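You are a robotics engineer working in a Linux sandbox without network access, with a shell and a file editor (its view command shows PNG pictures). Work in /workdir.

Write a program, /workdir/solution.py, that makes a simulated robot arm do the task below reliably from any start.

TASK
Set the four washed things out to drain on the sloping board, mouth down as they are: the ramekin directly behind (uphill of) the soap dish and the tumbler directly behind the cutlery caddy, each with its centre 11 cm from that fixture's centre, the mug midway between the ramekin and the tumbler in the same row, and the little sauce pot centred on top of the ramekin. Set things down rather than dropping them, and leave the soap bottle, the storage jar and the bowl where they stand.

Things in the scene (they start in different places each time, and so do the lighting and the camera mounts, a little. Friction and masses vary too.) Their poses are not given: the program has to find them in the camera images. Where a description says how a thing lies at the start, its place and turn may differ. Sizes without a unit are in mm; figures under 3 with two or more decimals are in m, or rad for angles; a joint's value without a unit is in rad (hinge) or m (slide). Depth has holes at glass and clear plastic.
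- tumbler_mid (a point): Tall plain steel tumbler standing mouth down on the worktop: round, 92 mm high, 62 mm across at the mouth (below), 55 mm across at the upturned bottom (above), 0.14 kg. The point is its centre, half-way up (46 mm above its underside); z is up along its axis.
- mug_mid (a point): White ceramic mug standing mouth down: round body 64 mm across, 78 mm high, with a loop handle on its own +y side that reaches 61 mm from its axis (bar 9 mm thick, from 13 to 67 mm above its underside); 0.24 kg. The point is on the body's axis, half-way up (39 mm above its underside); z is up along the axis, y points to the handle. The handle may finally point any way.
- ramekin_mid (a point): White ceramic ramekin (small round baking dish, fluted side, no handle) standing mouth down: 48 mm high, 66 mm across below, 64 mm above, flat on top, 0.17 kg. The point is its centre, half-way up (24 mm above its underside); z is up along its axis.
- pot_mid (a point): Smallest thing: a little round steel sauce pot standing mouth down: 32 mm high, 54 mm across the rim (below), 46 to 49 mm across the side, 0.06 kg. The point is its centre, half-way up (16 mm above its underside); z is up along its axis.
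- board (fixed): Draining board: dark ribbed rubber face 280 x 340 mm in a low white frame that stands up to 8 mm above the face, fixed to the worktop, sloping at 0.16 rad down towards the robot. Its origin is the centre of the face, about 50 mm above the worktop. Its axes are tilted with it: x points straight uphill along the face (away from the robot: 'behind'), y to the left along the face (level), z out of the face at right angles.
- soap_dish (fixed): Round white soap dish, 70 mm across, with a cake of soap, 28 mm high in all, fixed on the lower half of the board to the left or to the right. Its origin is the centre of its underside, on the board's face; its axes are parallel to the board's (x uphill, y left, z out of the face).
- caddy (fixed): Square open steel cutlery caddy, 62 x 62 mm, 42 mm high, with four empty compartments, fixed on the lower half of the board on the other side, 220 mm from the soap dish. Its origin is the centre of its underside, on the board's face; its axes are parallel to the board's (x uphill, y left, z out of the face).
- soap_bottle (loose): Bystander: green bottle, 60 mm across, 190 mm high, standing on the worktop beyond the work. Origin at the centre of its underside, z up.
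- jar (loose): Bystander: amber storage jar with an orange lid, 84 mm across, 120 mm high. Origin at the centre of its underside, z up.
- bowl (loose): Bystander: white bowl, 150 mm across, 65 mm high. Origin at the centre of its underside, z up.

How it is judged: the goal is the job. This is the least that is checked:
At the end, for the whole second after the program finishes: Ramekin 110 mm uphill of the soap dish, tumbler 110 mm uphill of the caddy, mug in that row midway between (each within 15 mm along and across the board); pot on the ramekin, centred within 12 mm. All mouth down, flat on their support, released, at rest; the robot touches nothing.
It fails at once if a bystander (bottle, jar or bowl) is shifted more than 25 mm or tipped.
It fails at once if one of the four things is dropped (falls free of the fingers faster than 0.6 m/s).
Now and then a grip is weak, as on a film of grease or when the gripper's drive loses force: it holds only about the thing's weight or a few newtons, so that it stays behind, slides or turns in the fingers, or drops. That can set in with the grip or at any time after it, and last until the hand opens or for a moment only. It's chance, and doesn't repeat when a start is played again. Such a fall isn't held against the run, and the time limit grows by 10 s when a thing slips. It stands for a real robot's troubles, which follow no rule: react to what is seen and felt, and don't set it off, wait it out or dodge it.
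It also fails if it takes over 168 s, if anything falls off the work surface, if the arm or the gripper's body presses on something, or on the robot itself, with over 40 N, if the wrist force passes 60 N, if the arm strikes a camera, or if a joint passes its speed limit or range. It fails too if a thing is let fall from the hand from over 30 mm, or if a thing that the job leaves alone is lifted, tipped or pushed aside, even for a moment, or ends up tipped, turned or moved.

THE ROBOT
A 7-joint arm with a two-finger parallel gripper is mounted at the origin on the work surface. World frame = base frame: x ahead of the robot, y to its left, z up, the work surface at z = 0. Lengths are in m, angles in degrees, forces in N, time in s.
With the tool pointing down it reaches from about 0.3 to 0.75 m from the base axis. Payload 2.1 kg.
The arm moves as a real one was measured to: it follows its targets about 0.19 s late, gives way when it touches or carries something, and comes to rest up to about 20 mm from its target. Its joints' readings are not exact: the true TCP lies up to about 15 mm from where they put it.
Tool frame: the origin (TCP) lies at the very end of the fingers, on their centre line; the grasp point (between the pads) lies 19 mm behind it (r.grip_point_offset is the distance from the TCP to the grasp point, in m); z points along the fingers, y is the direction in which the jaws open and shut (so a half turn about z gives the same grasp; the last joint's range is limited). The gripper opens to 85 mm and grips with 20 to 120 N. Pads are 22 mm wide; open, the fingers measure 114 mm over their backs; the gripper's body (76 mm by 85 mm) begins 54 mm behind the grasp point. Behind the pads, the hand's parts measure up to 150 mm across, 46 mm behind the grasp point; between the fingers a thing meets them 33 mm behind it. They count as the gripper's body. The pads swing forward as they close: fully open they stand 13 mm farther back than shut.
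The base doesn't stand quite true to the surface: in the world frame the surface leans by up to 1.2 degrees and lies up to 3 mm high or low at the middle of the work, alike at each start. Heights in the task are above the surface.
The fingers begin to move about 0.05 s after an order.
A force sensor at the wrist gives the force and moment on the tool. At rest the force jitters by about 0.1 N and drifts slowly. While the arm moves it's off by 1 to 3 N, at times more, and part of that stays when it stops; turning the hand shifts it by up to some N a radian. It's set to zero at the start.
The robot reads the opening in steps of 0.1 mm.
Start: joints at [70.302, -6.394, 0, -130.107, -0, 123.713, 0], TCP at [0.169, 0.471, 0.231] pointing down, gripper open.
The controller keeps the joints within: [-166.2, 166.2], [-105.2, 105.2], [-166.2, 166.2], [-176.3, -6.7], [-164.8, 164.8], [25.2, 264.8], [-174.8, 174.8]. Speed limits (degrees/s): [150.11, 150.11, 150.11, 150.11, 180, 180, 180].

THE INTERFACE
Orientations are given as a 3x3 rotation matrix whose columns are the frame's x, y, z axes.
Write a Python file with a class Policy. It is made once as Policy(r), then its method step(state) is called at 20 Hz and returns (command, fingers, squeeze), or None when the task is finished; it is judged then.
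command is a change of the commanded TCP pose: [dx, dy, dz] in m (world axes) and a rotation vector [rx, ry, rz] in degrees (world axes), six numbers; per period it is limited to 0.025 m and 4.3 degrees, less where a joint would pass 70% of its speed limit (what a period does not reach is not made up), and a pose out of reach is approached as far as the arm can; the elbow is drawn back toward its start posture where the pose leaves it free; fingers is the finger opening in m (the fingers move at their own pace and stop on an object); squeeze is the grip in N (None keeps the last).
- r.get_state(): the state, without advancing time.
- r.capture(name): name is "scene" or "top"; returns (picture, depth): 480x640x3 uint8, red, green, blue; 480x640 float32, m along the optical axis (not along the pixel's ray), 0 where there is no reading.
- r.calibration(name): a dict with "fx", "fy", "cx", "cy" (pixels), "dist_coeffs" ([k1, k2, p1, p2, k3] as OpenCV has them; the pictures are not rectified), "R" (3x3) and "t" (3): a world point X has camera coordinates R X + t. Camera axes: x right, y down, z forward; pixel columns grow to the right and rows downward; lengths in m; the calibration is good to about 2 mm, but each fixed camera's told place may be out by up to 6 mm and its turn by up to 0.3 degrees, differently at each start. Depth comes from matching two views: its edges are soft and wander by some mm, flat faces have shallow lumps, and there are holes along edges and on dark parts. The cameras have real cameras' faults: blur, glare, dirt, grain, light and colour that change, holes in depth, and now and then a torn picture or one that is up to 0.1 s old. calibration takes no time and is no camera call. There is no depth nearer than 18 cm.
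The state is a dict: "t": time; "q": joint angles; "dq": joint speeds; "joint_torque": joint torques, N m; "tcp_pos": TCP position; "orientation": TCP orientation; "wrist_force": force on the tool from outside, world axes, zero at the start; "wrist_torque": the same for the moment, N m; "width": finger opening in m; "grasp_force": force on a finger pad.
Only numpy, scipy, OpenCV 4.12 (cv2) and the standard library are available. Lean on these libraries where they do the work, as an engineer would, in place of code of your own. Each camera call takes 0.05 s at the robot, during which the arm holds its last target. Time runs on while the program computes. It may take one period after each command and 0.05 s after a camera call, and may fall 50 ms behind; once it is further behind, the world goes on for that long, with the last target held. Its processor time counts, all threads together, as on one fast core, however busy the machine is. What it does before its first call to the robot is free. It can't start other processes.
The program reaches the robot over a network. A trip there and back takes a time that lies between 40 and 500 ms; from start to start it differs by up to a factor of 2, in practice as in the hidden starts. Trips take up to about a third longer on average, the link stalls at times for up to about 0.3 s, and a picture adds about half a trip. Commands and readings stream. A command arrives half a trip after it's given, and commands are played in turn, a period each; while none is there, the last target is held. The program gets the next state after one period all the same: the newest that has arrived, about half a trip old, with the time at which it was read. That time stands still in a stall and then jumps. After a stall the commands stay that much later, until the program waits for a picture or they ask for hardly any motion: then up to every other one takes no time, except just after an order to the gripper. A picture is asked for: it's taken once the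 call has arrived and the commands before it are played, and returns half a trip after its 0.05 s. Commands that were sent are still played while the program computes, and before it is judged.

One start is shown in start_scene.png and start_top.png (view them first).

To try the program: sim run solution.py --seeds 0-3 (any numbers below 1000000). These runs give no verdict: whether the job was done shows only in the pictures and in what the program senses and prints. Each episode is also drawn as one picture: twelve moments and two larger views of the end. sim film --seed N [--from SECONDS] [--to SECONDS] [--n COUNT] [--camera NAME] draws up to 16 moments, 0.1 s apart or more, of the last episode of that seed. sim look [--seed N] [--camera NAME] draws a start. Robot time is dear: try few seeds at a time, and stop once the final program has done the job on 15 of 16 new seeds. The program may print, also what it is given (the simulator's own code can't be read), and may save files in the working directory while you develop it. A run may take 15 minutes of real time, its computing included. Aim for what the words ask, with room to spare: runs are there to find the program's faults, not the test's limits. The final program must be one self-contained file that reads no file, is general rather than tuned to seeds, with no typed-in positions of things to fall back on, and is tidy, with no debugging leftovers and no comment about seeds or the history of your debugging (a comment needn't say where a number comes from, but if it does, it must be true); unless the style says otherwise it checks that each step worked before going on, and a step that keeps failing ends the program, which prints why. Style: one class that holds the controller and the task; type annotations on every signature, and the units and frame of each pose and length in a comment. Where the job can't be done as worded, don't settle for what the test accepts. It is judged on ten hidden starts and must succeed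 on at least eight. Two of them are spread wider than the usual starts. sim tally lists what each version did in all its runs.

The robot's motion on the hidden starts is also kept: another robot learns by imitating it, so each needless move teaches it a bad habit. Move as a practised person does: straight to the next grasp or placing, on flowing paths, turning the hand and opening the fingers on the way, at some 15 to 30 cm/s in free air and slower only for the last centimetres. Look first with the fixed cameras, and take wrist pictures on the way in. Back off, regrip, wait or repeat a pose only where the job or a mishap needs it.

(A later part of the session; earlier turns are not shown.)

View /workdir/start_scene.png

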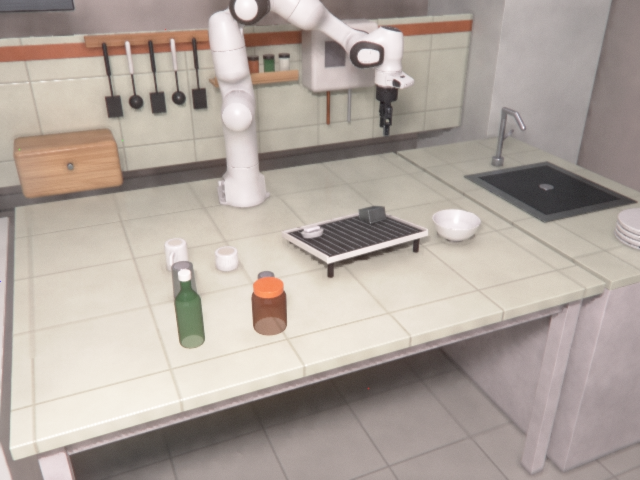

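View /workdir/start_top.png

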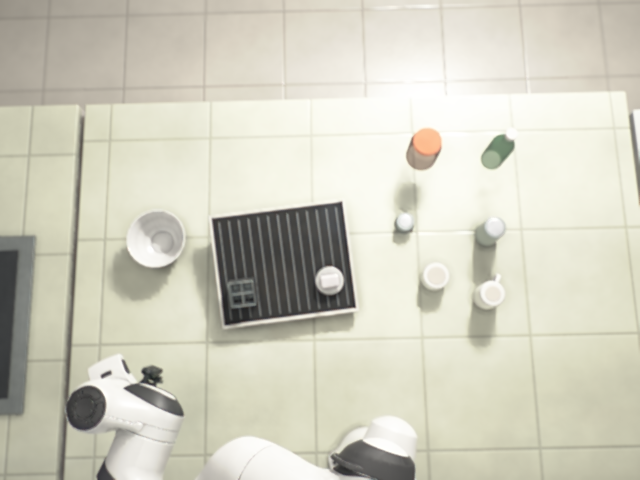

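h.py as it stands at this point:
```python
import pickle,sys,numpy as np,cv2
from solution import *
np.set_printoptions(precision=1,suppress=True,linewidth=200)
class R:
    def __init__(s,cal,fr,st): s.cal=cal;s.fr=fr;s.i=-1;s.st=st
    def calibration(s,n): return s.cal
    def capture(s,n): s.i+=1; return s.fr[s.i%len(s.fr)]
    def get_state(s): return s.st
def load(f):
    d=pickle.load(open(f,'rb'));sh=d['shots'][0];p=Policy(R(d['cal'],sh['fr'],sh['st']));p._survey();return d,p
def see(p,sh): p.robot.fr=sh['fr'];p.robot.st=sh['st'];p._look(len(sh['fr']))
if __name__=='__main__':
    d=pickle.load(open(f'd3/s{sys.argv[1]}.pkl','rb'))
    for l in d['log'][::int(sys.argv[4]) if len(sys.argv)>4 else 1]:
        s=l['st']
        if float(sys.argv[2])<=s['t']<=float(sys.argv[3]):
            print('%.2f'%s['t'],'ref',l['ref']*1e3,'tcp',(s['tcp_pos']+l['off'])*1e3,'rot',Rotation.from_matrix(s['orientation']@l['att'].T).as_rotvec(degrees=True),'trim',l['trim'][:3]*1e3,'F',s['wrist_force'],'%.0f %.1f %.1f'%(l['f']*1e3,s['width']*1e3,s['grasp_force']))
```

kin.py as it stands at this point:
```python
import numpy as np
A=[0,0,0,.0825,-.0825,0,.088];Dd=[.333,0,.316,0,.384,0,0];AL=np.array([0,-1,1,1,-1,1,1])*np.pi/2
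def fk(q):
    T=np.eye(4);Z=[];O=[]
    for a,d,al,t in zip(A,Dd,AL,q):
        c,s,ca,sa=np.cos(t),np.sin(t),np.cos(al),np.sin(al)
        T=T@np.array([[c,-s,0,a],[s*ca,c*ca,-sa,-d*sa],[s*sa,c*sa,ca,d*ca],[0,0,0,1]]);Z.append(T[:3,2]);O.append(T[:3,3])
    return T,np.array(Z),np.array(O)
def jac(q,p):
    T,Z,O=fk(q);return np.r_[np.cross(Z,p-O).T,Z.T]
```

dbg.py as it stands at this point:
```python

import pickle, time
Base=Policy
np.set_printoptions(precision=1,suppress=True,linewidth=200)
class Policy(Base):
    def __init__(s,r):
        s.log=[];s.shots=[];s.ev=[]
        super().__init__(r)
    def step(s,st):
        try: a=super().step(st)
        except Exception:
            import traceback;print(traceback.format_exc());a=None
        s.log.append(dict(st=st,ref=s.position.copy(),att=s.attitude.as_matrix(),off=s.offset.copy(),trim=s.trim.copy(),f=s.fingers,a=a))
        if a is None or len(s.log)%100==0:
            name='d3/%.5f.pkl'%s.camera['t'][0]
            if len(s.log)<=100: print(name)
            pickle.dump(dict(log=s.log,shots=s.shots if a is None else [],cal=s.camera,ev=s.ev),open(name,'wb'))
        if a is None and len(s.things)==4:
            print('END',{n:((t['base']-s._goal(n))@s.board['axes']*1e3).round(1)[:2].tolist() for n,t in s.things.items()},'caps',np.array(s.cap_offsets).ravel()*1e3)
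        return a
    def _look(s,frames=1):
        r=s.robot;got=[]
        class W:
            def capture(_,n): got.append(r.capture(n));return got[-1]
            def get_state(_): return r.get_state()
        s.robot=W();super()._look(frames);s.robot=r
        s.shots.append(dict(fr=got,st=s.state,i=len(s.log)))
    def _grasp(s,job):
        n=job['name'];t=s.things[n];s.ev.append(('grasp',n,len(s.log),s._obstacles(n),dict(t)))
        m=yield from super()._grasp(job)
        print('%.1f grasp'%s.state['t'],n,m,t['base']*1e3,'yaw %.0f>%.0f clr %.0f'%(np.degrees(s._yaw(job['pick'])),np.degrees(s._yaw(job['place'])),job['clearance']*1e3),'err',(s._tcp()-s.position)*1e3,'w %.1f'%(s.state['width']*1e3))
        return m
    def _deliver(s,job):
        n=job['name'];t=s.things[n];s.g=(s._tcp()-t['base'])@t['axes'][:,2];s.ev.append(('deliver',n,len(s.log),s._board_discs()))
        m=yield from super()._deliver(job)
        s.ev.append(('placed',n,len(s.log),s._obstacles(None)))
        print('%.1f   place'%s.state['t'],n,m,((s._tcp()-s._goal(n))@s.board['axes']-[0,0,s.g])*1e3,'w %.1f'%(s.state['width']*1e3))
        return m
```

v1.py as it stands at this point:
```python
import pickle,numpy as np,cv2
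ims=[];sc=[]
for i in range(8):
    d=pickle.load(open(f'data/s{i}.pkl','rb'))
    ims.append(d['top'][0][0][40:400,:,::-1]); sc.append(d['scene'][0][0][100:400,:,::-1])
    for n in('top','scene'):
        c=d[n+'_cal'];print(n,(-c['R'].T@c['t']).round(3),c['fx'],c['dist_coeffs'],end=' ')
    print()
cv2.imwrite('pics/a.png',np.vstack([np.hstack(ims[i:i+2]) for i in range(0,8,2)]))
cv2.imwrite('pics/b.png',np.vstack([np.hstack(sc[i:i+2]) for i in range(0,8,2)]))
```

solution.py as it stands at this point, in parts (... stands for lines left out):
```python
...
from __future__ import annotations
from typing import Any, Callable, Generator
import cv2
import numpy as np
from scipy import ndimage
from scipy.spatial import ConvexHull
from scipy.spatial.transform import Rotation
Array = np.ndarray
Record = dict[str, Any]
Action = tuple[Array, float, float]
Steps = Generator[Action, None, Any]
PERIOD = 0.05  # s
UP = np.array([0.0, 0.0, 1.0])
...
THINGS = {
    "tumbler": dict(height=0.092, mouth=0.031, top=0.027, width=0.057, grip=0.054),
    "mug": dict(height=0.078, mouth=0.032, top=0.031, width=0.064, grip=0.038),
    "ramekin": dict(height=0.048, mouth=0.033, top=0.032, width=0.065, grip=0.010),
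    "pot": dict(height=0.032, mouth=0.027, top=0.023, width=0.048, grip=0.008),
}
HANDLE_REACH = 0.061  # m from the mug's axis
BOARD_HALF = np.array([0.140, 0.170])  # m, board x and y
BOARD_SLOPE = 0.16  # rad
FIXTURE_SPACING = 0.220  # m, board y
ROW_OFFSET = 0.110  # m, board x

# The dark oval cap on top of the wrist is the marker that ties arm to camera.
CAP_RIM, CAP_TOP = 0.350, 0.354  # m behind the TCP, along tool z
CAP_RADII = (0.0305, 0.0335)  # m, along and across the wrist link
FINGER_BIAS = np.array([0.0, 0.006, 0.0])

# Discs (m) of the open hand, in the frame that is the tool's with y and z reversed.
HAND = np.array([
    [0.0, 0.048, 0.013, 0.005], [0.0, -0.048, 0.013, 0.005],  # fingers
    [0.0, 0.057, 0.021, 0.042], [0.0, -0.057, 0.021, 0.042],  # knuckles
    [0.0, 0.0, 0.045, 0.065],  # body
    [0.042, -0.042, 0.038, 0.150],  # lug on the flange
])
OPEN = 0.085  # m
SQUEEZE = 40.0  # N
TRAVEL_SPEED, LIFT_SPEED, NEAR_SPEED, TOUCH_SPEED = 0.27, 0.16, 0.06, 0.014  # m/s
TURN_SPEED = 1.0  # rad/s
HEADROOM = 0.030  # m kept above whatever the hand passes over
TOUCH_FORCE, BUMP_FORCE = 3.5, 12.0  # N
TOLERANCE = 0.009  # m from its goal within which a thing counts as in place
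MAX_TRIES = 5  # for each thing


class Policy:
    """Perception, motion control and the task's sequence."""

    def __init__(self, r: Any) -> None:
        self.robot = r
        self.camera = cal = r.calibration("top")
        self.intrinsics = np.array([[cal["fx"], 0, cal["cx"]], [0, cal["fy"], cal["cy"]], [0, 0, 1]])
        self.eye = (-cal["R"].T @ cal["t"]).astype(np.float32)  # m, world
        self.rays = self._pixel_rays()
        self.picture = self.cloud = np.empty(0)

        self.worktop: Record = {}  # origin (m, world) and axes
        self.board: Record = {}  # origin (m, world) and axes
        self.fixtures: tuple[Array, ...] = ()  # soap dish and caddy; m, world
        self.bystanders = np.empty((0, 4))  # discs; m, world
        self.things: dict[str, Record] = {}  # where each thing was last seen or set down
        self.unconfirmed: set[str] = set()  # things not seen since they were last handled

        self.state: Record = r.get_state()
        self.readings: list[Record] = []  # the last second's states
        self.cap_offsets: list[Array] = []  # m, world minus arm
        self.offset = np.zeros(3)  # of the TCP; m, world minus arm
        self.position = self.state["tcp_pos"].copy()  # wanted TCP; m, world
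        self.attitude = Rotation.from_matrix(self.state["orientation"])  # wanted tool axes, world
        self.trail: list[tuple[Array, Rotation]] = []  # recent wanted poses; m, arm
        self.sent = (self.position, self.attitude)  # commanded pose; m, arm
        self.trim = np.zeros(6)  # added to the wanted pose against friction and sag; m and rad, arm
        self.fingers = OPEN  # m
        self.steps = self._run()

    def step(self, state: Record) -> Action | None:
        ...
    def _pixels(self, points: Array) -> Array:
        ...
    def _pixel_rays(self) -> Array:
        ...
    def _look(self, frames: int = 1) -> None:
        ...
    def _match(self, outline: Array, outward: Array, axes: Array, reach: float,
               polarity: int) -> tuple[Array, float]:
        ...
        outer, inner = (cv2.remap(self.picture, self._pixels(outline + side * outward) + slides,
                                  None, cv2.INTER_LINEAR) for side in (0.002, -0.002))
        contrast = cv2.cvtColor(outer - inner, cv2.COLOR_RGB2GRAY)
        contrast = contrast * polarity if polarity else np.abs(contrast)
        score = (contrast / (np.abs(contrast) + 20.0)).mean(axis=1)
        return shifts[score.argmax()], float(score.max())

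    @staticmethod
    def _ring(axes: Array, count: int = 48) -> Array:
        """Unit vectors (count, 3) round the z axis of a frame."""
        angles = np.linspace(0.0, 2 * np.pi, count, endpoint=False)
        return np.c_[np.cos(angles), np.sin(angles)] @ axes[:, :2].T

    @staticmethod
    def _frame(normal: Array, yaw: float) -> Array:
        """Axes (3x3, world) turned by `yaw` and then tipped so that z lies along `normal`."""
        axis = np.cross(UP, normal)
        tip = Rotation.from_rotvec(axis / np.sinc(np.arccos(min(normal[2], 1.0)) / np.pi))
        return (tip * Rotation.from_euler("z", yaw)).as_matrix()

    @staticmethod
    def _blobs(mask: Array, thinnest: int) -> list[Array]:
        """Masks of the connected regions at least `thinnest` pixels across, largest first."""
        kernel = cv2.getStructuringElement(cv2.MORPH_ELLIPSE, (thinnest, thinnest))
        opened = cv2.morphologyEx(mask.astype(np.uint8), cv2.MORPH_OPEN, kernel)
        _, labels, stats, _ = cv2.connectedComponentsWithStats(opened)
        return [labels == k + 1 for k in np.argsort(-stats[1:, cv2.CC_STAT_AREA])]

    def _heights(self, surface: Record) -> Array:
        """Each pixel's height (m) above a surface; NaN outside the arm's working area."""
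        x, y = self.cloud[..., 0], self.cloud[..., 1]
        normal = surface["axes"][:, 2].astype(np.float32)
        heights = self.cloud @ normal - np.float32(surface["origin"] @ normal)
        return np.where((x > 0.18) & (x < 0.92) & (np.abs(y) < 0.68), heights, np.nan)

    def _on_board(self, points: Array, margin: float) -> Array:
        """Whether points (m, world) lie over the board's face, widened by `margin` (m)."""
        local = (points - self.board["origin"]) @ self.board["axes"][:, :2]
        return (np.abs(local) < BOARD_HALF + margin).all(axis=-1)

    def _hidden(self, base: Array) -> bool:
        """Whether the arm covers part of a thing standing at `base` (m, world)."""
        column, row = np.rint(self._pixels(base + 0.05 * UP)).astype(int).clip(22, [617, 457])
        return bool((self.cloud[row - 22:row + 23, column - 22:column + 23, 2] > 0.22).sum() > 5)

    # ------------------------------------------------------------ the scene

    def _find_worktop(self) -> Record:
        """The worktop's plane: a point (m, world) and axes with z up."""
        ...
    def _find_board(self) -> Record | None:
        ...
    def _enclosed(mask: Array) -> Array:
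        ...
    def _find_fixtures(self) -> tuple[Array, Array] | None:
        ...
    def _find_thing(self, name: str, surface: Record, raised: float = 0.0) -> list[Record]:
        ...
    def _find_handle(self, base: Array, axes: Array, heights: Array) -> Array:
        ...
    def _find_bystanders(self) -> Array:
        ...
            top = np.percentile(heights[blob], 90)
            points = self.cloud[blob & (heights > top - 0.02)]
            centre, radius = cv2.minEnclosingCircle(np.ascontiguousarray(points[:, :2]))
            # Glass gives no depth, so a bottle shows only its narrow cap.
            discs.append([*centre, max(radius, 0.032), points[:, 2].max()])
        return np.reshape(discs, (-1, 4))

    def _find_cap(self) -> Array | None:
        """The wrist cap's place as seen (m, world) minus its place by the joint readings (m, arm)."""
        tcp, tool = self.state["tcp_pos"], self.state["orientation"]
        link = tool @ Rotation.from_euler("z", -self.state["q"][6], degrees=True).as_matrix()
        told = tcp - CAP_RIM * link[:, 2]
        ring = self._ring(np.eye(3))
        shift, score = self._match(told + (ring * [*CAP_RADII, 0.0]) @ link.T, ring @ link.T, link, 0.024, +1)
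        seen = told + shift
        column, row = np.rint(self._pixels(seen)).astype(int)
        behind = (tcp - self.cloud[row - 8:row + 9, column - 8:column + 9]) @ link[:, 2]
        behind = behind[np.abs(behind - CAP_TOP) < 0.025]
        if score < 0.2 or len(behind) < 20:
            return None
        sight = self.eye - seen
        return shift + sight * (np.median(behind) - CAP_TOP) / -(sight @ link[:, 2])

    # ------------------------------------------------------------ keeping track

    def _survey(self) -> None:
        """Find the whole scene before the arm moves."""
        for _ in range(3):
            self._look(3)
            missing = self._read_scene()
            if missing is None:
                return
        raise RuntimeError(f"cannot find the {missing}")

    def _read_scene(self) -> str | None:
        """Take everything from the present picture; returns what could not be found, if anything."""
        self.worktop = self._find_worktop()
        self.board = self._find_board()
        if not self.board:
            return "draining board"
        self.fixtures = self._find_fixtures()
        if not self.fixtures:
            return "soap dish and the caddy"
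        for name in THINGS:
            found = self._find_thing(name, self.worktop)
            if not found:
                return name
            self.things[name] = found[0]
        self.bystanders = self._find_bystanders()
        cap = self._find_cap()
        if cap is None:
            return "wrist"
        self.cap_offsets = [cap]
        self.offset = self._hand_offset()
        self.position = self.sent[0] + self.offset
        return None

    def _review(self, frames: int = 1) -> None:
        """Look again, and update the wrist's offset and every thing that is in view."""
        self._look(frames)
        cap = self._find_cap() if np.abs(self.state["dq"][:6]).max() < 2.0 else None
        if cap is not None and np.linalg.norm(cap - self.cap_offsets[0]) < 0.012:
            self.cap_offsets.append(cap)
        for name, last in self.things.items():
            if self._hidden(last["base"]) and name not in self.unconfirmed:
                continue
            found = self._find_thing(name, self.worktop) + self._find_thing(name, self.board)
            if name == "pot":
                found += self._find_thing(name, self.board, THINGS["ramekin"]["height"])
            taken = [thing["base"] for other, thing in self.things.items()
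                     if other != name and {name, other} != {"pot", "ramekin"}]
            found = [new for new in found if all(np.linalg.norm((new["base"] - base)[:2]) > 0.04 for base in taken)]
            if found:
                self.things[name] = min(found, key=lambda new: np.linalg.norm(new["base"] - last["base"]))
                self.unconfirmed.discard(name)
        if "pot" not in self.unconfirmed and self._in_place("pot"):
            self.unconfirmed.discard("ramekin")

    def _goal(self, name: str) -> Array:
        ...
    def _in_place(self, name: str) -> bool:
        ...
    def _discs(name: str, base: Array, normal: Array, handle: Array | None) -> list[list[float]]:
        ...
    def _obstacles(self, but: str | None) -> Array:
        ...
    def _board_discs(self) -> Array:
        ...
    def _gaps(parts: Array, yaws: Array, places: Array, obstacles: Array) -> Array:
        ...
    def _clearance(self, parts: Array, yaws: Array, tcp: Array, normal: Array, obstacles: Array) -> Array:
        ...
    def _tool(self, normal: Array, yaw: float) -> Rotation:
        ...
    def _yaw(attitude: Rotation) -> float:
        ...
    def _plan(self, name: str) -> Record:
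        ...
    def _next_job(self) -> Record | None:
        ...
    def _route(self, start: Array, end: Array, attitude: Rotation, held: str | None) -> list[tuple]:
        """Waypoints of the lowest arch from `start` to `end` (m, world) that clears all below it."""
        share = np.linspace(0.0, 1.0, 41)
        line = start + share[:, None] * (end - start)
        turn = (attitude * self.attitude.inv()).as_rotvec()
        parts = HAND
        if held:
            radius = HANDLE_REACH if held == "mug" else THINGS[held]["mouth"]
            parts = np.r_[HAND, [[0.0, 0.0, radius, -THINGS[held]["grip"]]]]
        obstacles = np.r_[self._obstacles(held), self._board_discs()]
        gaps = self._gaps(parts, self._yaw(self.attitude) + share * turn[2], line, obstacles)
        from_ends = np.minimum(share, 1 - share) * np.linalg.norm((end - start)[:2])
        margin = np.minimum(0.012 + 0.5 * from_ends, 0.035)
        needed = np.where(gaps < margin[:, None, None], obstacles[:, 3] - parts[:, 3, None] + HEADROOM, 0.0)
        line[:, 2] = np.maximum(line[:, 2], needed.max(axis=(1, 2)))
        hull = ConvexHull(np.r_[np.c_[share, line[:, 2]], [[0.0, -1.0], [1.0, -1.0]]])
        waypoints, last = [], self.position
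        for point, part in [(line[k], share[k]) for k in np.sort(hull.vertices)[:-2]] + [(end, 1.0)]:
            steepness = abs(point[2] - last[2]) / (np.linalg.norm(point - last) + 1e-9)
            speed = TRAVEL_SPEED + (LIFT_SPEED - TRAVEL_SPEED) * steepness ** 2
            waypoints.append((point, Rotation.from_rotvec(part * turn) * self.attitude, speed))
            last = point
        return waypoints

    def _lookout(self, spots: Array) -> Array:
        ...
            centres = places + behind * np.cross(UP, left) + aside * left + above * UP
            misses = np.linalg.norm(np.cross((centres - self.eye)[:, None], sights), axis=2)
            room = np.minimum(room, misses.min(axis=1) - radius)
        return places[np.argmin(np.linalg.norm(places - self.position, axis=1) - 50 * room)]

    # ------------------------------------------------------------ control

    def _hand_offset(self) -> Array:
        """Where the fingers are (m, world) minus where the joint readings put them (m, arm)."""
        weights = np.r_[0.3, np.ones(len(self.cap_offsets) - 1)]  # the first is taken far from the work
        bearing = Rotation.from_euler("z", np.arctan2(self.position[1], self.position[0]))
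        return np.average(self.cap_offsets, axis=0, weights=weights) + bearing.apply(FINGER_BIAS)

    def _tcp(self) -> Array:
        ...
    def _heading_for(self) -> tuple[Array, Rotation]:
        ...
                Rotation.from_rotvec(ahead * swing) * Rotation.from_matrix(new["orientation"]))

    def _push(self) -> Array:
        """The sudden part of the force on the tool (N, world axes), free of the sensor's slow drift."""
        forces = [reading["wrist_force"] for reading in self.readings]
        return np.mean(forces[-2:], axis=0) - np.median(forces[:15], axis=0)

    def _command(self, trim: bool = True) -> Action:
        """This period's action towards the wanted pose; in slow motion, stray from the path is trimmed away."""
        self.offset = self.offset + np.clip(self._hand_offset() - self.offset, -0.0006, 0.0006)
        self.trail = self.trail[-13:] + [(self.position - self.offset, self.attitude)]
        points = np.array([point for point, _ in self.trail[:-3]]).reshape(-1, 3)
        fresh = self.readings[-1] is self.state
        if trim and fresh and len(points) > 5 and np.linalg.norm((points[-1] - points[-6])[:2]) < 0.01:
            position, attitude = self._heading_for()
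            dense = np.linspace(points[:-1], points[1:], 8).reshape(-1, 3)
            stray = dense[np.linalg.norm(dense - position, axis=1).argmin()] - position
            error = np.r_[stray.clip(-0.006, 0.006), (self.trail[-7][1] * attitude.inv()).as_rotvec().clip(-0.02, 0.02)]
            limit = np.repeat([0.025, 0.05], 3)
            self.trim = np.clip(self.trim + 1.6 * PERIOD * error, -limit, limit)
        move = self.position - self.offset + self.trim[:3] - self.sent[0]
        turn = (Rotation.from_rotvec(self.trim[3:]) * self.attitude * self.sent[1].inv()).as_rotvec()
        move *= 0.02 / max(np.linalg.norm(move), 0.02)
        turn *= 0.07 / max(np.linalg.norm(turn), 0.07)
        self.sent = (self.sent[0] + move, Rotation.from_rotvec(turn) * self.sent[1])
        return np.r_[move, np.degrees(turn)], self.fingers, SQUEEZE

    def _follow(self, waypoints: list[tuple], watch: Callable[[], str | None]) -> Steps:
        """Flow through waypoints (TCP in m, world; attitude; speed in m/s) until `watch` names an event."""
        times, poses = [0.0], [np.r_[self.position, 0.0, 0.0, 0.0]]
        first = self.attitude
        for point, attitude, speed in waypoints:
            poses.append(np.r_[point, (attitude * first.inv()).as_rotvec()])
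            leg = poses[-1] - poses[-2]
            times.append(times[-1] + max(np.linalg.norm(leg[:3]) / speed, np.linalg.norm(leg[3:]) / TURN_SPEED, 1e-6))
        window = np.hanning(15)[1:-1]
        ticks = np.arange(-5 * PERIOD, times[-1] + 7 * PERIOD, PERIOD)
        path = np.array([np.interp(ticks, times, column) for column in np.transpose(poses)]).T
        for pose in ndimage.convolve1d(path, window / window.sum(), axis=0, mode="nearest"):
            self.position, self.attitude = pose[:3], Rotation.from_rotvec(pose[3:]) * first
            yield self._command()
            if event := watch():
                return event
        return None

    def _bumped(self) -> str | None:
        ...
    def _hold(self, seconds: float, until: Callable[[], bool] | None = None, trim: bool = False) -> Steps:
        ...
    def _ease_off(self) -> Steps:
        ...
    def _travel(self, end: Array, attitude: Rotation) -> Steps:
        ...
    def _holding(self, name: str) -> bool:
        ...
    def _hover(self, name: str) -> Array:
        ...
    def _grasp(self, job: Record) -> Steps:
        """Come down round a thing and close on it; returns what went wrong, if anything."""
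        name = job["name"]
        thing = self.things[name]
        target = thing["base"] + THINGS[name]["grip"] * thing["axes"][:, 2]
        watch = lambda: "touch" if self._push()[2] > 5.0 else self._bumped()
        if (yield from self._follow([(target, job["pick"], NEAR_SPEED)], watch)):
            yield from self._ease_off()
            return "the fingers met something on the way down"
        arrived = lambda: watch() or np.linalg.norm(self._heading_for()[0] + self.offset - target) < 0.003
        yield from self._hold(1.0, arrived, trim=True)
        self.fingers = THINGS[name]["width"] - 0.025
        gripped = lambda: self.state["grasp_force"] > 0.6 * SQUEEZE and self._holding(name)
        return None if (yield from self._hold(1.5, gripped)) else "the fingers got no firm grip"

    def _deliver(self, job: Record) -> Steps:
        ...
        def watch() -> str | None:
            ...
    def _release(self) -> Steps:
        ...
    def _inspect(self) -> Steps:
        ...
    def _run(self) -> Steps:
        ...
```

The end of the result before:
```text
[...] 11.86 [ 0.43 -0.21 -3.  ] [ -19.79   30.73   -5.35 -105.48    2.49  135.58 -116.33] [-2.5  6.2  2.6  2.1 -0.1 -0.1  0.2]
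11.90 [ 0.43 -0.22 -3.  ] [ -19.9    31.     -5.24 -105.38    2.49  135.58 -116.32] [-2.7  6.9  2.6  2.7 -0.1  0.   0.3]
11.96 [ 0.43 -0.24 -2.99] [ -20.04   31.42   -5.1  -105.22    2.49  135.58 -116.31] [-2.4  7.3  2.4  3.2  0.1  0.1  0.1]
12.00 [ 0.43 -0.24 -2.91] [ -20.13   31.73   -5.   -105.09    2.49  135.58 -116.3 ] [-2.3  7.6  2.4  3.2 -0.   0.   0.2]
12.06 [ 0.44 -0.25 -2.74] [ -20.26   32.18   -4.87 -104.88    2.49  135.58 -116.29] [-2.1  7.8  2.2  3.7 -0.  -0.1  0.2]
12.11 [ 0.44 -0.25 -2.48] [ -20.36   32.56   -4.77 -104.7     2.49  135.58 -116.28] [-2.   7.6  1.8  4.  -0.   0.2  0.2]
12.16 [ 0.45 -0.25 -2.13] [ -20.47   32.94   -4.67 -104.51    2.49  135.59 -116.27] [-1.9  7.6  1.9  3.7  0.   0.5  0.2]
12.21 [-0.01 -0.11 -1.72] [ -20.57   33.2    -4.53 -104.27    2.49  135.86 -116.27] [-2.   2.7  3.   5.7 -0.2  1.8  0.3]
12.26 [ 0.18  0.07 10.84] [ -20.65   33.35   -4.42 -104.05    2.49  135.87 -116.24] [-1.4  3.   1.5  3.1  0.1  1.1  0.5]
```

```bash
cd /workdir; cat > idn2.py <<'E'
from h import *
from kin import *
from scipy.optimize import least_squares
np.set_printoptions(precision=3)
Q0=np.radians([70.302,-6.394,0,-130.107,0,123.713,0])
def pose(q):
    T=fk(q)[0];return T[:3,3]+TL*T[:3,2],T[:3,:3]
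TL=0.2798
def ikstep(q,p,Rm,k):
    for it in range(2):
        x,Rq=pose(q);J=jac(q,x);Ji=np.linalg.pinv(J)
        q=q+Ji@np.r_[p-x,cv2.Rodrigues(Rm@Rq.T)[0].ravel()]+(it==0)*k*(np.eye(7)-Ji@J)@(Q0-q)
    return q
if __name__=='__main__':
  D=[pickle.load(open(f'dcal/s{i}.pkl','rb')) for i in range(5)]
  s0=D[0]['shots'][0]['st'];T=fk(np.radians(s0['q']))[0];TL=((s0['tcp_pos']-T[:3,3])@T[:3,:3])[2];print(TL)
  for kn in (.01,.02,.03,.05):
   for start in ('nom','read'):
    data=[]
    for d in D:
        L=d['log'][:-1];S=[l['st'] for l in L];cuts=[s['i'] for s in d['shots']]
        qc=Q0.copy() if start=='nom' else np.radians(S[0]['q']);p,Rm=pose(qc);QC=[]
        for l in L:
            p=p+l['a'][0][:3];Rm=cv2.Rodrigues(np.radians(l['a'][0][3:]))[0]@Rm;qc=ikstep(qc,p,Rm,kn);QC.append(qc)
        QC=np.array(QC);t=np.array([s['t'] for s in S]);q=np.radians([s['q'] for s in S]);n=len(S)
        if d is D[4] and start=='nom': print(kn,np.degrees(QC[:-9:40,2]).round(1),'\n    ',np.degrees(q[9::40,2]).round(1))
E
python3 idn2.py
```

```text
0.2803999999999999
0.01 [  -0.   -35.7  -91.6 -105.4 -117.5 -115.8  -96.2  -86.3 -107.1  -99.3 -122.2 -122.6 -101. ] 
     [ -0.  -34.6 -55.4 -24.6  -7.1  -3.5   3.4 -10.7  -7.1  -3.8   1.6   0.2   3.9]
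0.02 [  -0.   -35.6  -91.5 -104.  -115.  -112.8  -95.2  -86.2 -109.2  -99.6 -119.7 -119.6 -100.2] 
     [ -0.  -34.6 -55.4 -24.6  -7.1  -3.5   3.4 -10.7  -7.1  -3.8   1.6   0.2   3.9]
0.03 [  -0.   -35.5  -91.5 -103.2 -113.8 -111.7  -95.3  -85.9 -110.2  -99.4 -117.9 -118.5 -100.5] 
     [ -0.  -34.6 -55.4 -24.6  -7.1  -3.5   3.4 -10.7  -7.1  -3.8   1.6   0.2   3.9]
0.05 [  -0.   -35.3  -91.4 -102.5 -112.4 -111.   -95.8  -85.2 -110.1  -99.2 -116.  -117.8 -101.4] 
     [ -0.  -34.6 -55.4 -24.6  -7.1  -3.5   3.4 -10.7  -7.1  -3.8   1.6   0.2   3.9]
```

```bash
cd /workdir; sed -i 's/@(Q0-q)/@((Q0-q)*[0,0,1,0,0,0,0])/; s/for kn in (.01,.02,.03,.05)/for kn in (.04,.06,.08,.1)/; s/^TL=.*/TL=.2804/' idn2.py; python3 idn2.py
```

```text
0.2803999999999999
0.04 [ -0.  -30.3 -44.  -19.6  -4.8  -2.2   3.6 -10.1  -5.6  -2.5   1.4   0.3   5.2] 
     [ -0.  -34.6 -55.4 -24.6  -7.1  -3.5   3.4 -10.7  -7.1  -3.8   1.6   0.2   3.9]
0.06 [ -0.  -28.  -28.5  -8.6   0.7   0.5   4.6  -9.1  -3.4  -1.    1.5   0.3   4.7] 
     [ -0.  -34.6 -55.4 -24.6  -7.1  -3.5   3.4 -10.7  -7.1  -3.8   1.6   0.2   3.9]
0.08 [ -0.  -25.9 -19.1  -3.9   2.1   0.8   4.2  -8.5  -2.2  -0.3   1.3   0.1   4.2] 
     [ -0.  -34.6 -55.4 -24.6  -7.1  -3.5   3.4 -10.7  -7.1  -3.8   1.6   0.2   3.9]
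0.1 [ -0.  -24.  -13.   -1.8   2.4   0.6   3.7  -7.9  -1.4  -0.1   1.    0.    3.8] 
     [ -0.  -34.6 -55.4 -24.6  -7.1  -3.5   3.4 -10.7  -7.1  -3.8   1.6   0.2   3.9]
```

```bash
cd /workdir; cat > idn3.py <<'E'
from idn2 import *
segs=[]
for i in range(5):
    d=pickle.load(open(f'dcal/s{i}.pkl','rb'));L=d['log'][:-1];S=[l['st'] for l in L]
    for s in d['shots']:
        if s['i']<len(S): S[s['i']]=dict(S[s['i']+1],t=S[s['i']+1]['t']-.05)
    qc=np.radians(S[0]['q']);p,Rm=pose(qc);QC=[];tc=[]
    for l,s in zip(L,S):
        p=p+l['a'][0][:3];Rm=cv2.Rodrigues(np.radians(l['a'][0][3:]))[0]@Rm;qc=ikstep(qc,p,Rm,.03);QC.append(qc)
        tc.append(max(s['t'],tc[-1]+.048) if tc else s['t'])
    QC=np.array(QC);t=np.array([s['t'] for s in S]);g=tc[0]+np.arange(1080)*.025
    q=np.radians([s['q'] for s in S]);I=lambda tt,Y:np.array([np.interp(g,tt,c) for c in Y.T]).T
    qm=I(t,q);qcg=I(tc,QC);F=I(t,np.array([[s['wrist_force'][2],s['grasp_force']] for s in S]))
    J=np.array([jac(a,pose(a)[0]) for a in qcg])
    segs.append((qcg,qm,J,(abs(F[:,0])<3)&(F[:,1]<.5)))
def fkb(q):
    T=np.broadcast_to(np.eye(4),q.shape[:-1]+(4,4))
    for j,(a,d,al) in enumerate(zip(A,Dd,AL)):
        c,s,ca,sa=np.cos(q[...,j]),np.sin(q[...,j]),np.cos(al),np.sin(al);o=np.ones_like(c)
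        T=T@np.stack([c,-s,0*o,a*o,s*ca,c*ca,-sa*o,-d*sa*o,s*sa,c*sa,ca*o,d*ca*o,0*o,0*o,0*o,o],-1).reshape(c.shape+(4,4))
    return np.concatenate([T[...,:3,3]+TL*T[...,:3,2],.2*T[...,:2,2],.1*T[...,:2,0]],-1)
QC,QM,JJ,OK=[np.array(a) for a in zip(*segs)]
Y=fkb(QM[:,::6]);V=np.linalg.norm(np.gradient(Y[...,:3],axis=1),axis=2)/.15;Wt=OK[:,::6]/(.0007+V*.02)
def sim(X):
    B=len(X);q=np.tile(QC[:,0],(B,1,1));v=0*q;out=[]
    g,f,Kq,Dq,M=[X[:,None,a:a+7] for a in (5,12,19,26,33)];Kx=np.repeat(X[:,40:42],3,1)[:,None];Dx=np.repeat(X[:,42:44],3,1)[:,None];r=np.arange(5)
    for k in range(1080):
        if k%6==0: out.append(q)
        u=np.maximum(k-X[:,:5]/.025,0);a=u.astype(int);w=(u-a)[...,None];qc=QC[r,a]*(1-w)+QC[r,a+1]*w;J=JJ[:,max(k-18,0)]
        for _ in range(2):
            e=qc-q;tau=Kq*e+g+np.einsum('rij,bri->brj',J,Kx*np.einsum('rij,brj->bri',J,e)-Dx*np.einsum('rij,brj->bri',J,v))
            m=M*v+.0125*tau;v=(m-np.clip(m,-f*.0125,f*.0125))/(M+.0125*Dq);q=q+.0125*v
    return ((fkb(np.stack(out,2))-Y)*Wt[...,None]).reshape(B,-1)
x0=np.r_[[.3]*5,[0]*7,.5,.8,.6,.8,.7,.6,.2,40,30,50,25,35,25,10,4,6,5,5,3,2,1,.8,1,.8,.6,.15,.15,.05,500,15,37,2]
sc=np.r_[[.1]*5,[.5]*7,x0[12:]*.5];sc[19:26]*=.2
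def fun(x): return np.r_[sim(x[None])[0],(x-x0)/sc*3]
def jc(x):
    h=sc*.02;Rr=sim(np.r_[x[None],x+np.diag(h)]);return np.r_[((Rr[1:]-Rr[0])/h[:,None]).T,np.diag(3/sc)]
r=least_squares(fun,x0,jc,x_scale=sc,loss='soft_l1',max_nfev=30,bounds=(np.r_[[.1]*5,[-9]*7,x0[12:]*.05],np.inf));x=r.x
print(r.cost,np.median(abs(r.fun)),'delay',x[:5]);[print(n,x[a:a+7]) for n,a in zip('g f Kq Dq M X'.split(),range(5,44,7))]
e=r.fun[:-44].reshape(Y.shape)/np.maximum(Wt,1e-9)[...,None];print('slow rms mm',e[(V<.07)&(Wt>0)].std(0)*1e3)
np.save('dyn.npy',x)
E
time python3 idn3.py
```

```text
1152.5172882435697 0.16211059239631173 delay [0.308 0.311 0.279 0.34  0.281]
g [ 0.231  0.321  0.177 -0.183  0.105  0.002 -0.022]
f [0.206 0.48  0.366 0.287 0.671 0.63  0.211]
Kq [41.249 29.986 51.844 17.403 29.172 25.356  9.673]
Dq [6.354 6.565 7.97  4.488 3.492 3.165 1.44 ]
M [0.609 0.615 0.739 0.24  0.151 0.129 0.042]
X [83.114  3.395  4.147  0.437]
slow rms mm [1.467 1.669 1.368 1.032 0.743 0.348 0.337]

real	0m6.649s
user	0m12.141s
sys	0m0.123s
```

```bash
cd /workdir; cp dyn.npy dynh.npy; sed 's/500,15,37,2\]/.01,.001,.001,.001]/' idn3.py > idn4.py; echo 'print("band",x[12:19]/x[19:26],"off",x[5:12]/x[19:26],"lag",x[26:33]/x[19:26])' >> idn4.py; sed -i 's/precision=3/precision=4/' idn2.py; python3 idn4.py | tail -2
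python3 - <<'E'
s=open('solution.py').read()
def rep(a,b):
    global s
    assert s.count(a)==1,a
    s=s.replace(a,b)
def between(a,b,new):
    global s
    i=s.index(a);j=s.index(b,i);s=s[:i]+new+s[j:]
between('CAP_RIM, CAP_TOP','# Discs (m) of the open','''CAP_CENTRE = np.array([-0.0015, 0.0029, -0.3518])  # of its rim; m from the TCP, wrist link axes
CAP_BULGE = 0.004  # m from its rim to its top
CAP_RADII = (0.0305, 0.0335)  # m, along and across the wrist link

# Modified Denavit-Hartenberg table: a (m), d (m), alpha (quarter turns).
LINKS = [(0, 0.333, 0), (0, 0, -1), (0, 0.316, 1), (0.0825, 0, 1), (-0.0825, 0.384, -1), (0, 0, 1), (0.088, 0.2804, 1)]
ELBOW_PULL = 0.03  # share of joint 3's angle that the robot takes back each period
# Fitted to recorded motion of this arm, joint by joint:
JOINT_STICTION = np.array([0.005, 0.011, 0.007, 0.011, 0.019, 0.020, 0.019])  # rad short of the target
JOINT_SAG = np.array([0.003, 0.006, 0.003, -0.003, 0.003, 0.0, 0.0])  # rad beyond the target
JOINT_LAG = np.array([0.0, 0.03, 0.0, 0.03, -0.03, -0.03, 0.0])  # s behind the other joints
# Calibration errors: seven joint readings (rad), the camera's place (m) and its turn (rad, world axes).
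ERROR_MEAN = np.r_[-0.0004, 0.0047, 0.0067, -0.0016, 0.0216, -0.0032, 0.0, np.zeros(6)]
ERROR_SPREAD = np.r_[[0.0025] * 7, [0.0035] * 3, [0.0025] * 3]

''')
between('        self.cap_offsets: list','        self.fingers = OPEN  # m','''        self.errors, self.covariance = ERROR_MEAN, np.diag(ERROR_SPREAD ** 2)
        self.errors_in_use = ERROR_MEAN  # follows the estimate smoothly
        self.joints = np.radians(self.state["q"])  # rad, for the wanted pose
        self.offset = np.zeros(6)  # of the TCP's pose; m and rad, world minus arm
        self.position = self.state["tcp_pos"].copy()  # wanted TCP; m, world
        self.attitude = Rotation.from_matrix(self.state["orientation"])  # wanted tool axes, world
        self.trail: list[tuple[Array, Rotation]] = []  # recent wanted poses; m, world
        self.sent = (self.position, self.attitude)  # commanded pose; m, arm
        self.trim = np.zeros(6)  # added to the wanted pose against what the model misses; m and rad, arm
        self.rubbing = np.zeros(7)  # each joint's friction, from -1 to 1
''')
between('    def _find_cap(','    # ------------------------------------------------------------ keeping','''    def _find_cap(self, told: Array, link: Array) -> Array | None:
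        """Centre (m, world) of the wrist's cap, which the joint readings put at `told` (m, arm)."""
        ring = self._ring(np.eye(3))
        shift, score = self._match(told + (ring * [*CAP_RADII, 0.0]) @ link.T, ring @ link.T, link, 0.024, +1)
        column, row = np.rint(self._pixels(told + shift)).astype(int)
        higher = (told - self.cloud[row - 8:row + 9, column - 8:column + 9]) @ link[:, 2] - CAP_BULGE
        higher = higher[np.abs(higher) < 0.025]
        if score < 0.4 or len(higher) < 20:
            return None
        sight = self.eye - told
        return told + shift - sight * np.median(higher) / (sight @ link[:, 2])

''')
between('        cap = self._find_cap()\n','        for name, last in','''        self._calibrate()
        return None

    def _calibrate(self) -> bool:
        """Kalman update of the calibration errors from the wrist's cap; returns whether it was seen."""
        joints, tcp = np.radians(self.state["q"]), self.state["tcp_pos"]
        link = self.state["orientation"] @ Rotation.from_euler("z", -joints[6]).as_matrix()
        told = tcp + link @ CAP_CENTRE
        seen = self._find_cap(told, link)
        if seen is None:
            return False
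        jacobian = self._kinematics(joints)[2]
        jacobian[:3] += np.cross(jacobian[3:].T, told - tcp).T
        effect = self._error_effect(told, jacobian)[:3]
        sight = (seen - self.eye) / np.linalg.norm(seen - self.eye)
        smear = 0.3 * jacobian[:3] @ np.radians(self.state["dq"])  # m; picture and readings differ in age
        noise = 0.0008 ** 2 * np.eye(3) + 0.0015 ** 2 * np.outer(sight, sight) + np.outer(smear, smear)
        surprise = seen - told - effect @ self.errors
        weight = np.linalg.inv(effect @ self.covariance @ effect.T + noise)
        if surprise @ weight @ surprise > 40.0:
            return False
        gain = self.covariance @ effect.T @ weight
        self.errors = self.errors + gain @ surprise
        self.covariance = self.covariance - gain @ effect @ self.covariance
        return True

    def _review(self, frames: int = 1) -> None:
        """Look again, and update the calibration and every thing that is in view."""
        for _ in range(3):
            self._look(frames)
            if self._calibrate():  # a picture in which the wrist is not where it can be may be torn
                break
''')
rep('''            if missing is None:
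                return
''','''            if missing is None:
                self.errors_in_use = self.errors
                self.offset = self._error_effect(self.position, self._kinematics(self.joints)[2]) @ self.errors
                self.position = self.position + self.offset[:3]
                self.attitude = Rotation.from_rotvec(self.offset[3:]) * self.attitude
                return
''')
between('    def _hand_offset','    def _push','''    @staticmethod
    def _kinematics(joints: Array) -> tuple[Array, Rotation, Array]:
        """TCP (m, arm), tool axes and the TCP's 6x7 Jacobian at joint angles (rad)."""
        frames = [np.eye(4)]
        for (a, d, quarters), angle in zip(LINKS, joints):
            c, s, ca, sa = np.cos(angle), np.sin(angle), 1 - abs(quarters), quarters
            frames.append(frames[-1] @ np.array([[c, -s, 0, a], [s * ca, c * ca, -sa, -d * sa],
                                                 [s * sa, c * sa, ca, d * ca], [0, 0, 0, 1]]))
        axes, origins = np.array(frames)[1:, :3, 2], np.array(frames)[1:, :3, 3]
        jacobian = np.c_[np.cross(axes, origins[-1] - origins), axes].T
        return origins[-1], Rotation.from_matrix(frames[-1][:3, :3]), jacobian

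    def _error_effect(self, point: Array, jacobian: Array) -> Array:
        """How the calibration errors shift and turn (6x13) the hand at `point` (m, world) as the camera sees it."""
        camera = np.eye(6)
        camera[:3, 3:] = np.cross(np.eye(3), point - self.eye).T
        return np.c_[jacobian, camera]

    def _tcp(self) -> Array:
        """The measured TCP (m, world)."""
        return self.state["tcp_pos"] + self.offset[:3]

    def _heading_for(self) -> tuple[Array, Rotation]:
        """The pose (m, world) at which the lagging arm would come to rest, from its present speed."""
        old, new = self.readings[-3:][0], self.readings[-1]
        ahead = 0.14 / max(new["t"] - old["t"], 2 * PERIOD)
        swing = Rotation.from_matrix(new["orientation"] @ old["orientation"].T).as_rotvec()
        return (new["tcp_pos"] + self.offset[:3] + ahead * (new["tcp_pos"] - old["tcp_pos"]),
                Rotation.from_rotvec(self.offset[3:] + ahead * swing) * Rotation.from_matrix(new["orientation"]))

''')
between('    def _command(','    def _follow','''    def _trim_stray(self) -> None:
        """While the hand hovers or descends, integrate its distance from the wanted path."""
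        points = np.array([point for point, _ in self.trail[:-3]])
        if self.readings[-1] is not self.state or len(points) < 8 or np.linalg.norm((points[-1] - points[-6])[:2]) > 0.008:
            return
        position, attitude = self._heading_for()
        dense = np.linspace(points[:-1], points[1:], 8).reshape(-1, 3)
        stray = dense[np.linalg.norm(dense - position, axis=1).argmin()] - position
        error = np.r_[stray, (self.trail[-7][1] * attitude.inv()).as_rotvec()]
        limit = np.repeat([0.02, 0.06], 3)  # m and rad
        self.trim = np.clip(self.trim + TRIM_RATE * PERIOD * error.clip(-limit / 3, limit / 3), -limit, limit)

    def _command(self, trim: bool = True) -> Action:
        """This period's action towards the wanted pose, with the joints' friction, sag and lag allowed for."""
        self.trail = self.trail[-13:] + [(self.position, self.attitude)]
        if trim:
            self._trim_stray()
        tcp, tool, jacobian = self._kinematics(self.joints)
        self.errors_in_use = self.errors_in_use + 0.25 * (self.errors - self.errors_in_use)
        self.offset = self._error_effect(tcp, jacobian) @ self.errors_in_use
        shift = self.trim - self.offset
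        position, attitude = self.position + shift[:3], Rotation.from_rotvec(shift[3:]) * self.attitude

        pull = -ELBOW_PULL * self.joints * np.eye(7)[2]
        twist = np.r_[position - tcp, (attitude * tool.inv()).as_rotvec()]
        advance = pull + np.linalg.pinv(jacobian, rcond=0.02) @ (twist - jacobian @ pull)
        self.joints = self.joints + advance
        self.rubbing = np.clip(self.rubbing + np.clip(advance / (RUB * JOINT_STICTION), -0.4, 0.4), -1.0, 1.0)
        lead = jacobian @ (FF * JOINT_STICTION * self.rubbing - JOINT_SAG + JOINT_LAG * advance / PERIOD)

        move = position + lead[:3] - self.sent[0]
        turn = (Rotation.from_rotvec(lead[3:]) * attitude * self.sent[1].inv()).as_rotvec()
        move *= 0.02 / max(np.linalg.norm(move), 0.02)
        turn *= 0.07 / max(np.linalg.norm(turn), 0.07)
        self.sent = (self.sent[0] + move, Rotation.from_rotvec(turn) * self.sent[1])
        return np.r_[move, np.degrees(turn)], self.fingers, SQUEEZE

''')
rep('self._heading_for()[0] + self.offset - target','self._heading_for()[0] - target')
rep('TURN_SPEED = 1.0  # rad/s\n','TURN_SPEED = 1.0  # rad/s\nTRIM_RATE = 1.5  # 1/s\nRUB, FF = 0.25, 0.9\n')
rep('''        turn = (attitude * self.attitude.inv()).as_rotvec()
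        parts = HAND''','''        middle = line[20] * [1, 1, 0]
        bow = max(min(0.42, *np.linalg.norm(line[[0, -1], :2], axis=1)) / np.linalg.norm(middle) - 1, 0.0)
        line += np.sin(np.pi * share)[:, None] * bow * middle  # keeps clear of the arm's own base
        turn = (attitude * self.attitude.inv()).as_rotvec()
        parts = HAND''')
rep('''        for point, part in [(line[k], share[k]) for k in np.sort(hull.vertices)[:-2]] + [(end, 1.0)]:''','''        for point, part in [*zip(line, share), (end, 1.0)]:''')
rep('''        waypoints, last = [], self.position
''','''        corners = np.sort(hull.vertices)[:-2]
        line[:, 2] = np.interp(share, share[corners], line[corners, 2])
        waypoints, last = [], self.position
''')
open('solution.py','w').write(s)
d=open('dbg.py').read().replace("off=s.offset.copy()","off=s.offset[:3].copy()").replace("'caps',np.array(s.cap_offsets).ravel()*1e3","'cal',(s.errors-ERROR_MEAN)*1e3");open('dbg.py','w').write(d)
E
cat > off.py <<'E'
from idn2 import *
import solution as S
np.set_printoptions(precision=1)
x=np.load('dynh.npy')
def episode(i,fs=1):
    d=pickle.load(open(f'data/s{i}.pkl','rb'));p=Policy(R(d['top_cal'],d['top'],d['state']));rec=[];tr=[]
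    def run():
        p._survey()
        while job:=p._next_job():
            n=job['name'];t=p.things[n]
            yield from p._travel(p._hover(n),job['pick']);yield from p._hold(.25,trim=True);rec.append(('h',len(tr),p.position))
            for _ in range(7): yield 'wait'
            p.readings=[p.state];p.trail=[p.trail[-1]]*14
            tg=t['base']+THINGS[n]['grip']*UP;a=len(tr)
            yield from p._follow([(tg,job['pick'],NEAR_SPEED)],lambda:None);yield from p._hold(.3,trim=True);rec.append(('g',a,len(tr),tg))
            nn=p.board['axes'][:,2];g=p._goal(n)+THINGS[n]['grip']*nn
            yield from p._follow(p._route(p.position+.025*UP,g+.035*nn,job['place'],n)+[(g+.01*nn,job['place'],NEAR_SPEED),(g,job['place'],TOUCH_SPEED)],lambda:None);rec.append(('p',len(tr)-1,g))
            yield from p._hold(.5)
            p.things[n]=dict(base=p._goal(n),axes=p.board['axes'],handle=None)
    p.steps=run();q=np.radians(d['state']['q']);qc=q.copy();P,Rm=pose(q);v=0*q;hist=[q]*6;cq=[qc]*2
    g,f,Kq,Dq,M=[x[a:a+7] for a in (5,12,19,26,33)];f=f*fs;Kx=np.repeat(x[40:42],3);Dx=np.repeat(x[42:44],3);t=0
    while True:
        a,b=pose(hist[-6]);a=p.step(dict(d['state'],t=t,tcp_pos=a,orientation=b,q=np.degrees(hist[-6])));t+=.05
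        if a is None: break
        if a!='wait': P=P+a[0][:3];Rm=cv2.Rodrigues(np.radians(a[0][3:]))[0]@Rm;qc=ikstep(qc,P,Rm,.03)
        cq.append(qc);J=jac(q,pose(q)[0])
        for _ in range(4):
            e=cq[-2]-q;m=M*v+.0125*(Kq*e+g+J.T@(Kx*(J@e)-Dx*(J@v)));v=(m-np.clip(m,-f*.0125,f*.0125))/(M+.0125*Dq);q=q+.0125*v
        hist.append(q);tr.append(pose(q)[0]+p.offset[:3])
    tr=np.array(tr)
    return [[np.linalg.norm(tr[r[1]]-tr[r[1]+3]) for r in rec if r[0]=='h'],[np.linalg.norm((tr[r[1]+12:r[2]]-r[3])[:,:2],axis=1).max() for r in rec if r[0]=='g'],[np.linalg.norm((tr[r[2]]-r[3])) for r in rec if r[0]=='g'],[np.linalg.norm((tr[r[1]]-r[2])[:2]) for r in rec if r[0]=='p']]
for S.FF,S.RUB,S.TRIM_RATE in [(0,.25,1.5),(.9,.25,1.5),(.9,.25,.8),(.9,.1,1.),(1,.15,1.),(.9,.5,1.5)]:
    E=np.hstack([episode(i,fs) for i,fs in zip(range(4),(1,.85,1.15,1))])*1e3;print(S.FF,S.RUB,S.TRIM_RATE,E.mean(1),E.max(1))
E
python3 off.py
```

```text
slow rms mm [2.389  1.7311 2.0147 1.302  0.9593 0.3436 0.3855]
band [0.0021 0.0059 0.0026 0.0047 0.0184 0.0123 0.0153] off [ 0.0002  0.0014  0.0027 -0.003   0.0002  0.0009 -0.001 ] lag [0.1264 0.1879 0.1319 0.1912 0.106  0.234  0.1454]
0 0.25 1.5 [1.1 6.1 4.3 1. ] [1.5 8.3 5.9 2.3]
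0.9 0.25 1.5 [1.6 5.4 4.4 1.1] [2.8 8.5 7.4 6.1]
0.9 0.25 0.8 [0.9 5.  3.8 1.3] [1.7 7.2 5.8 2.6]
0.9 0.1 1.0 [1.5 5.4 3.4 1.4] [2.7 7.9 6.1 4. ]
1 0.15 1.0 [1.5 5.5 4.2 1.4] [2.7 8.8 6.9 5.5]
0.9 0.5 1.5 [1.3 5.1 4.5 1.7] [2.  8.6 6.9 3.6]
```

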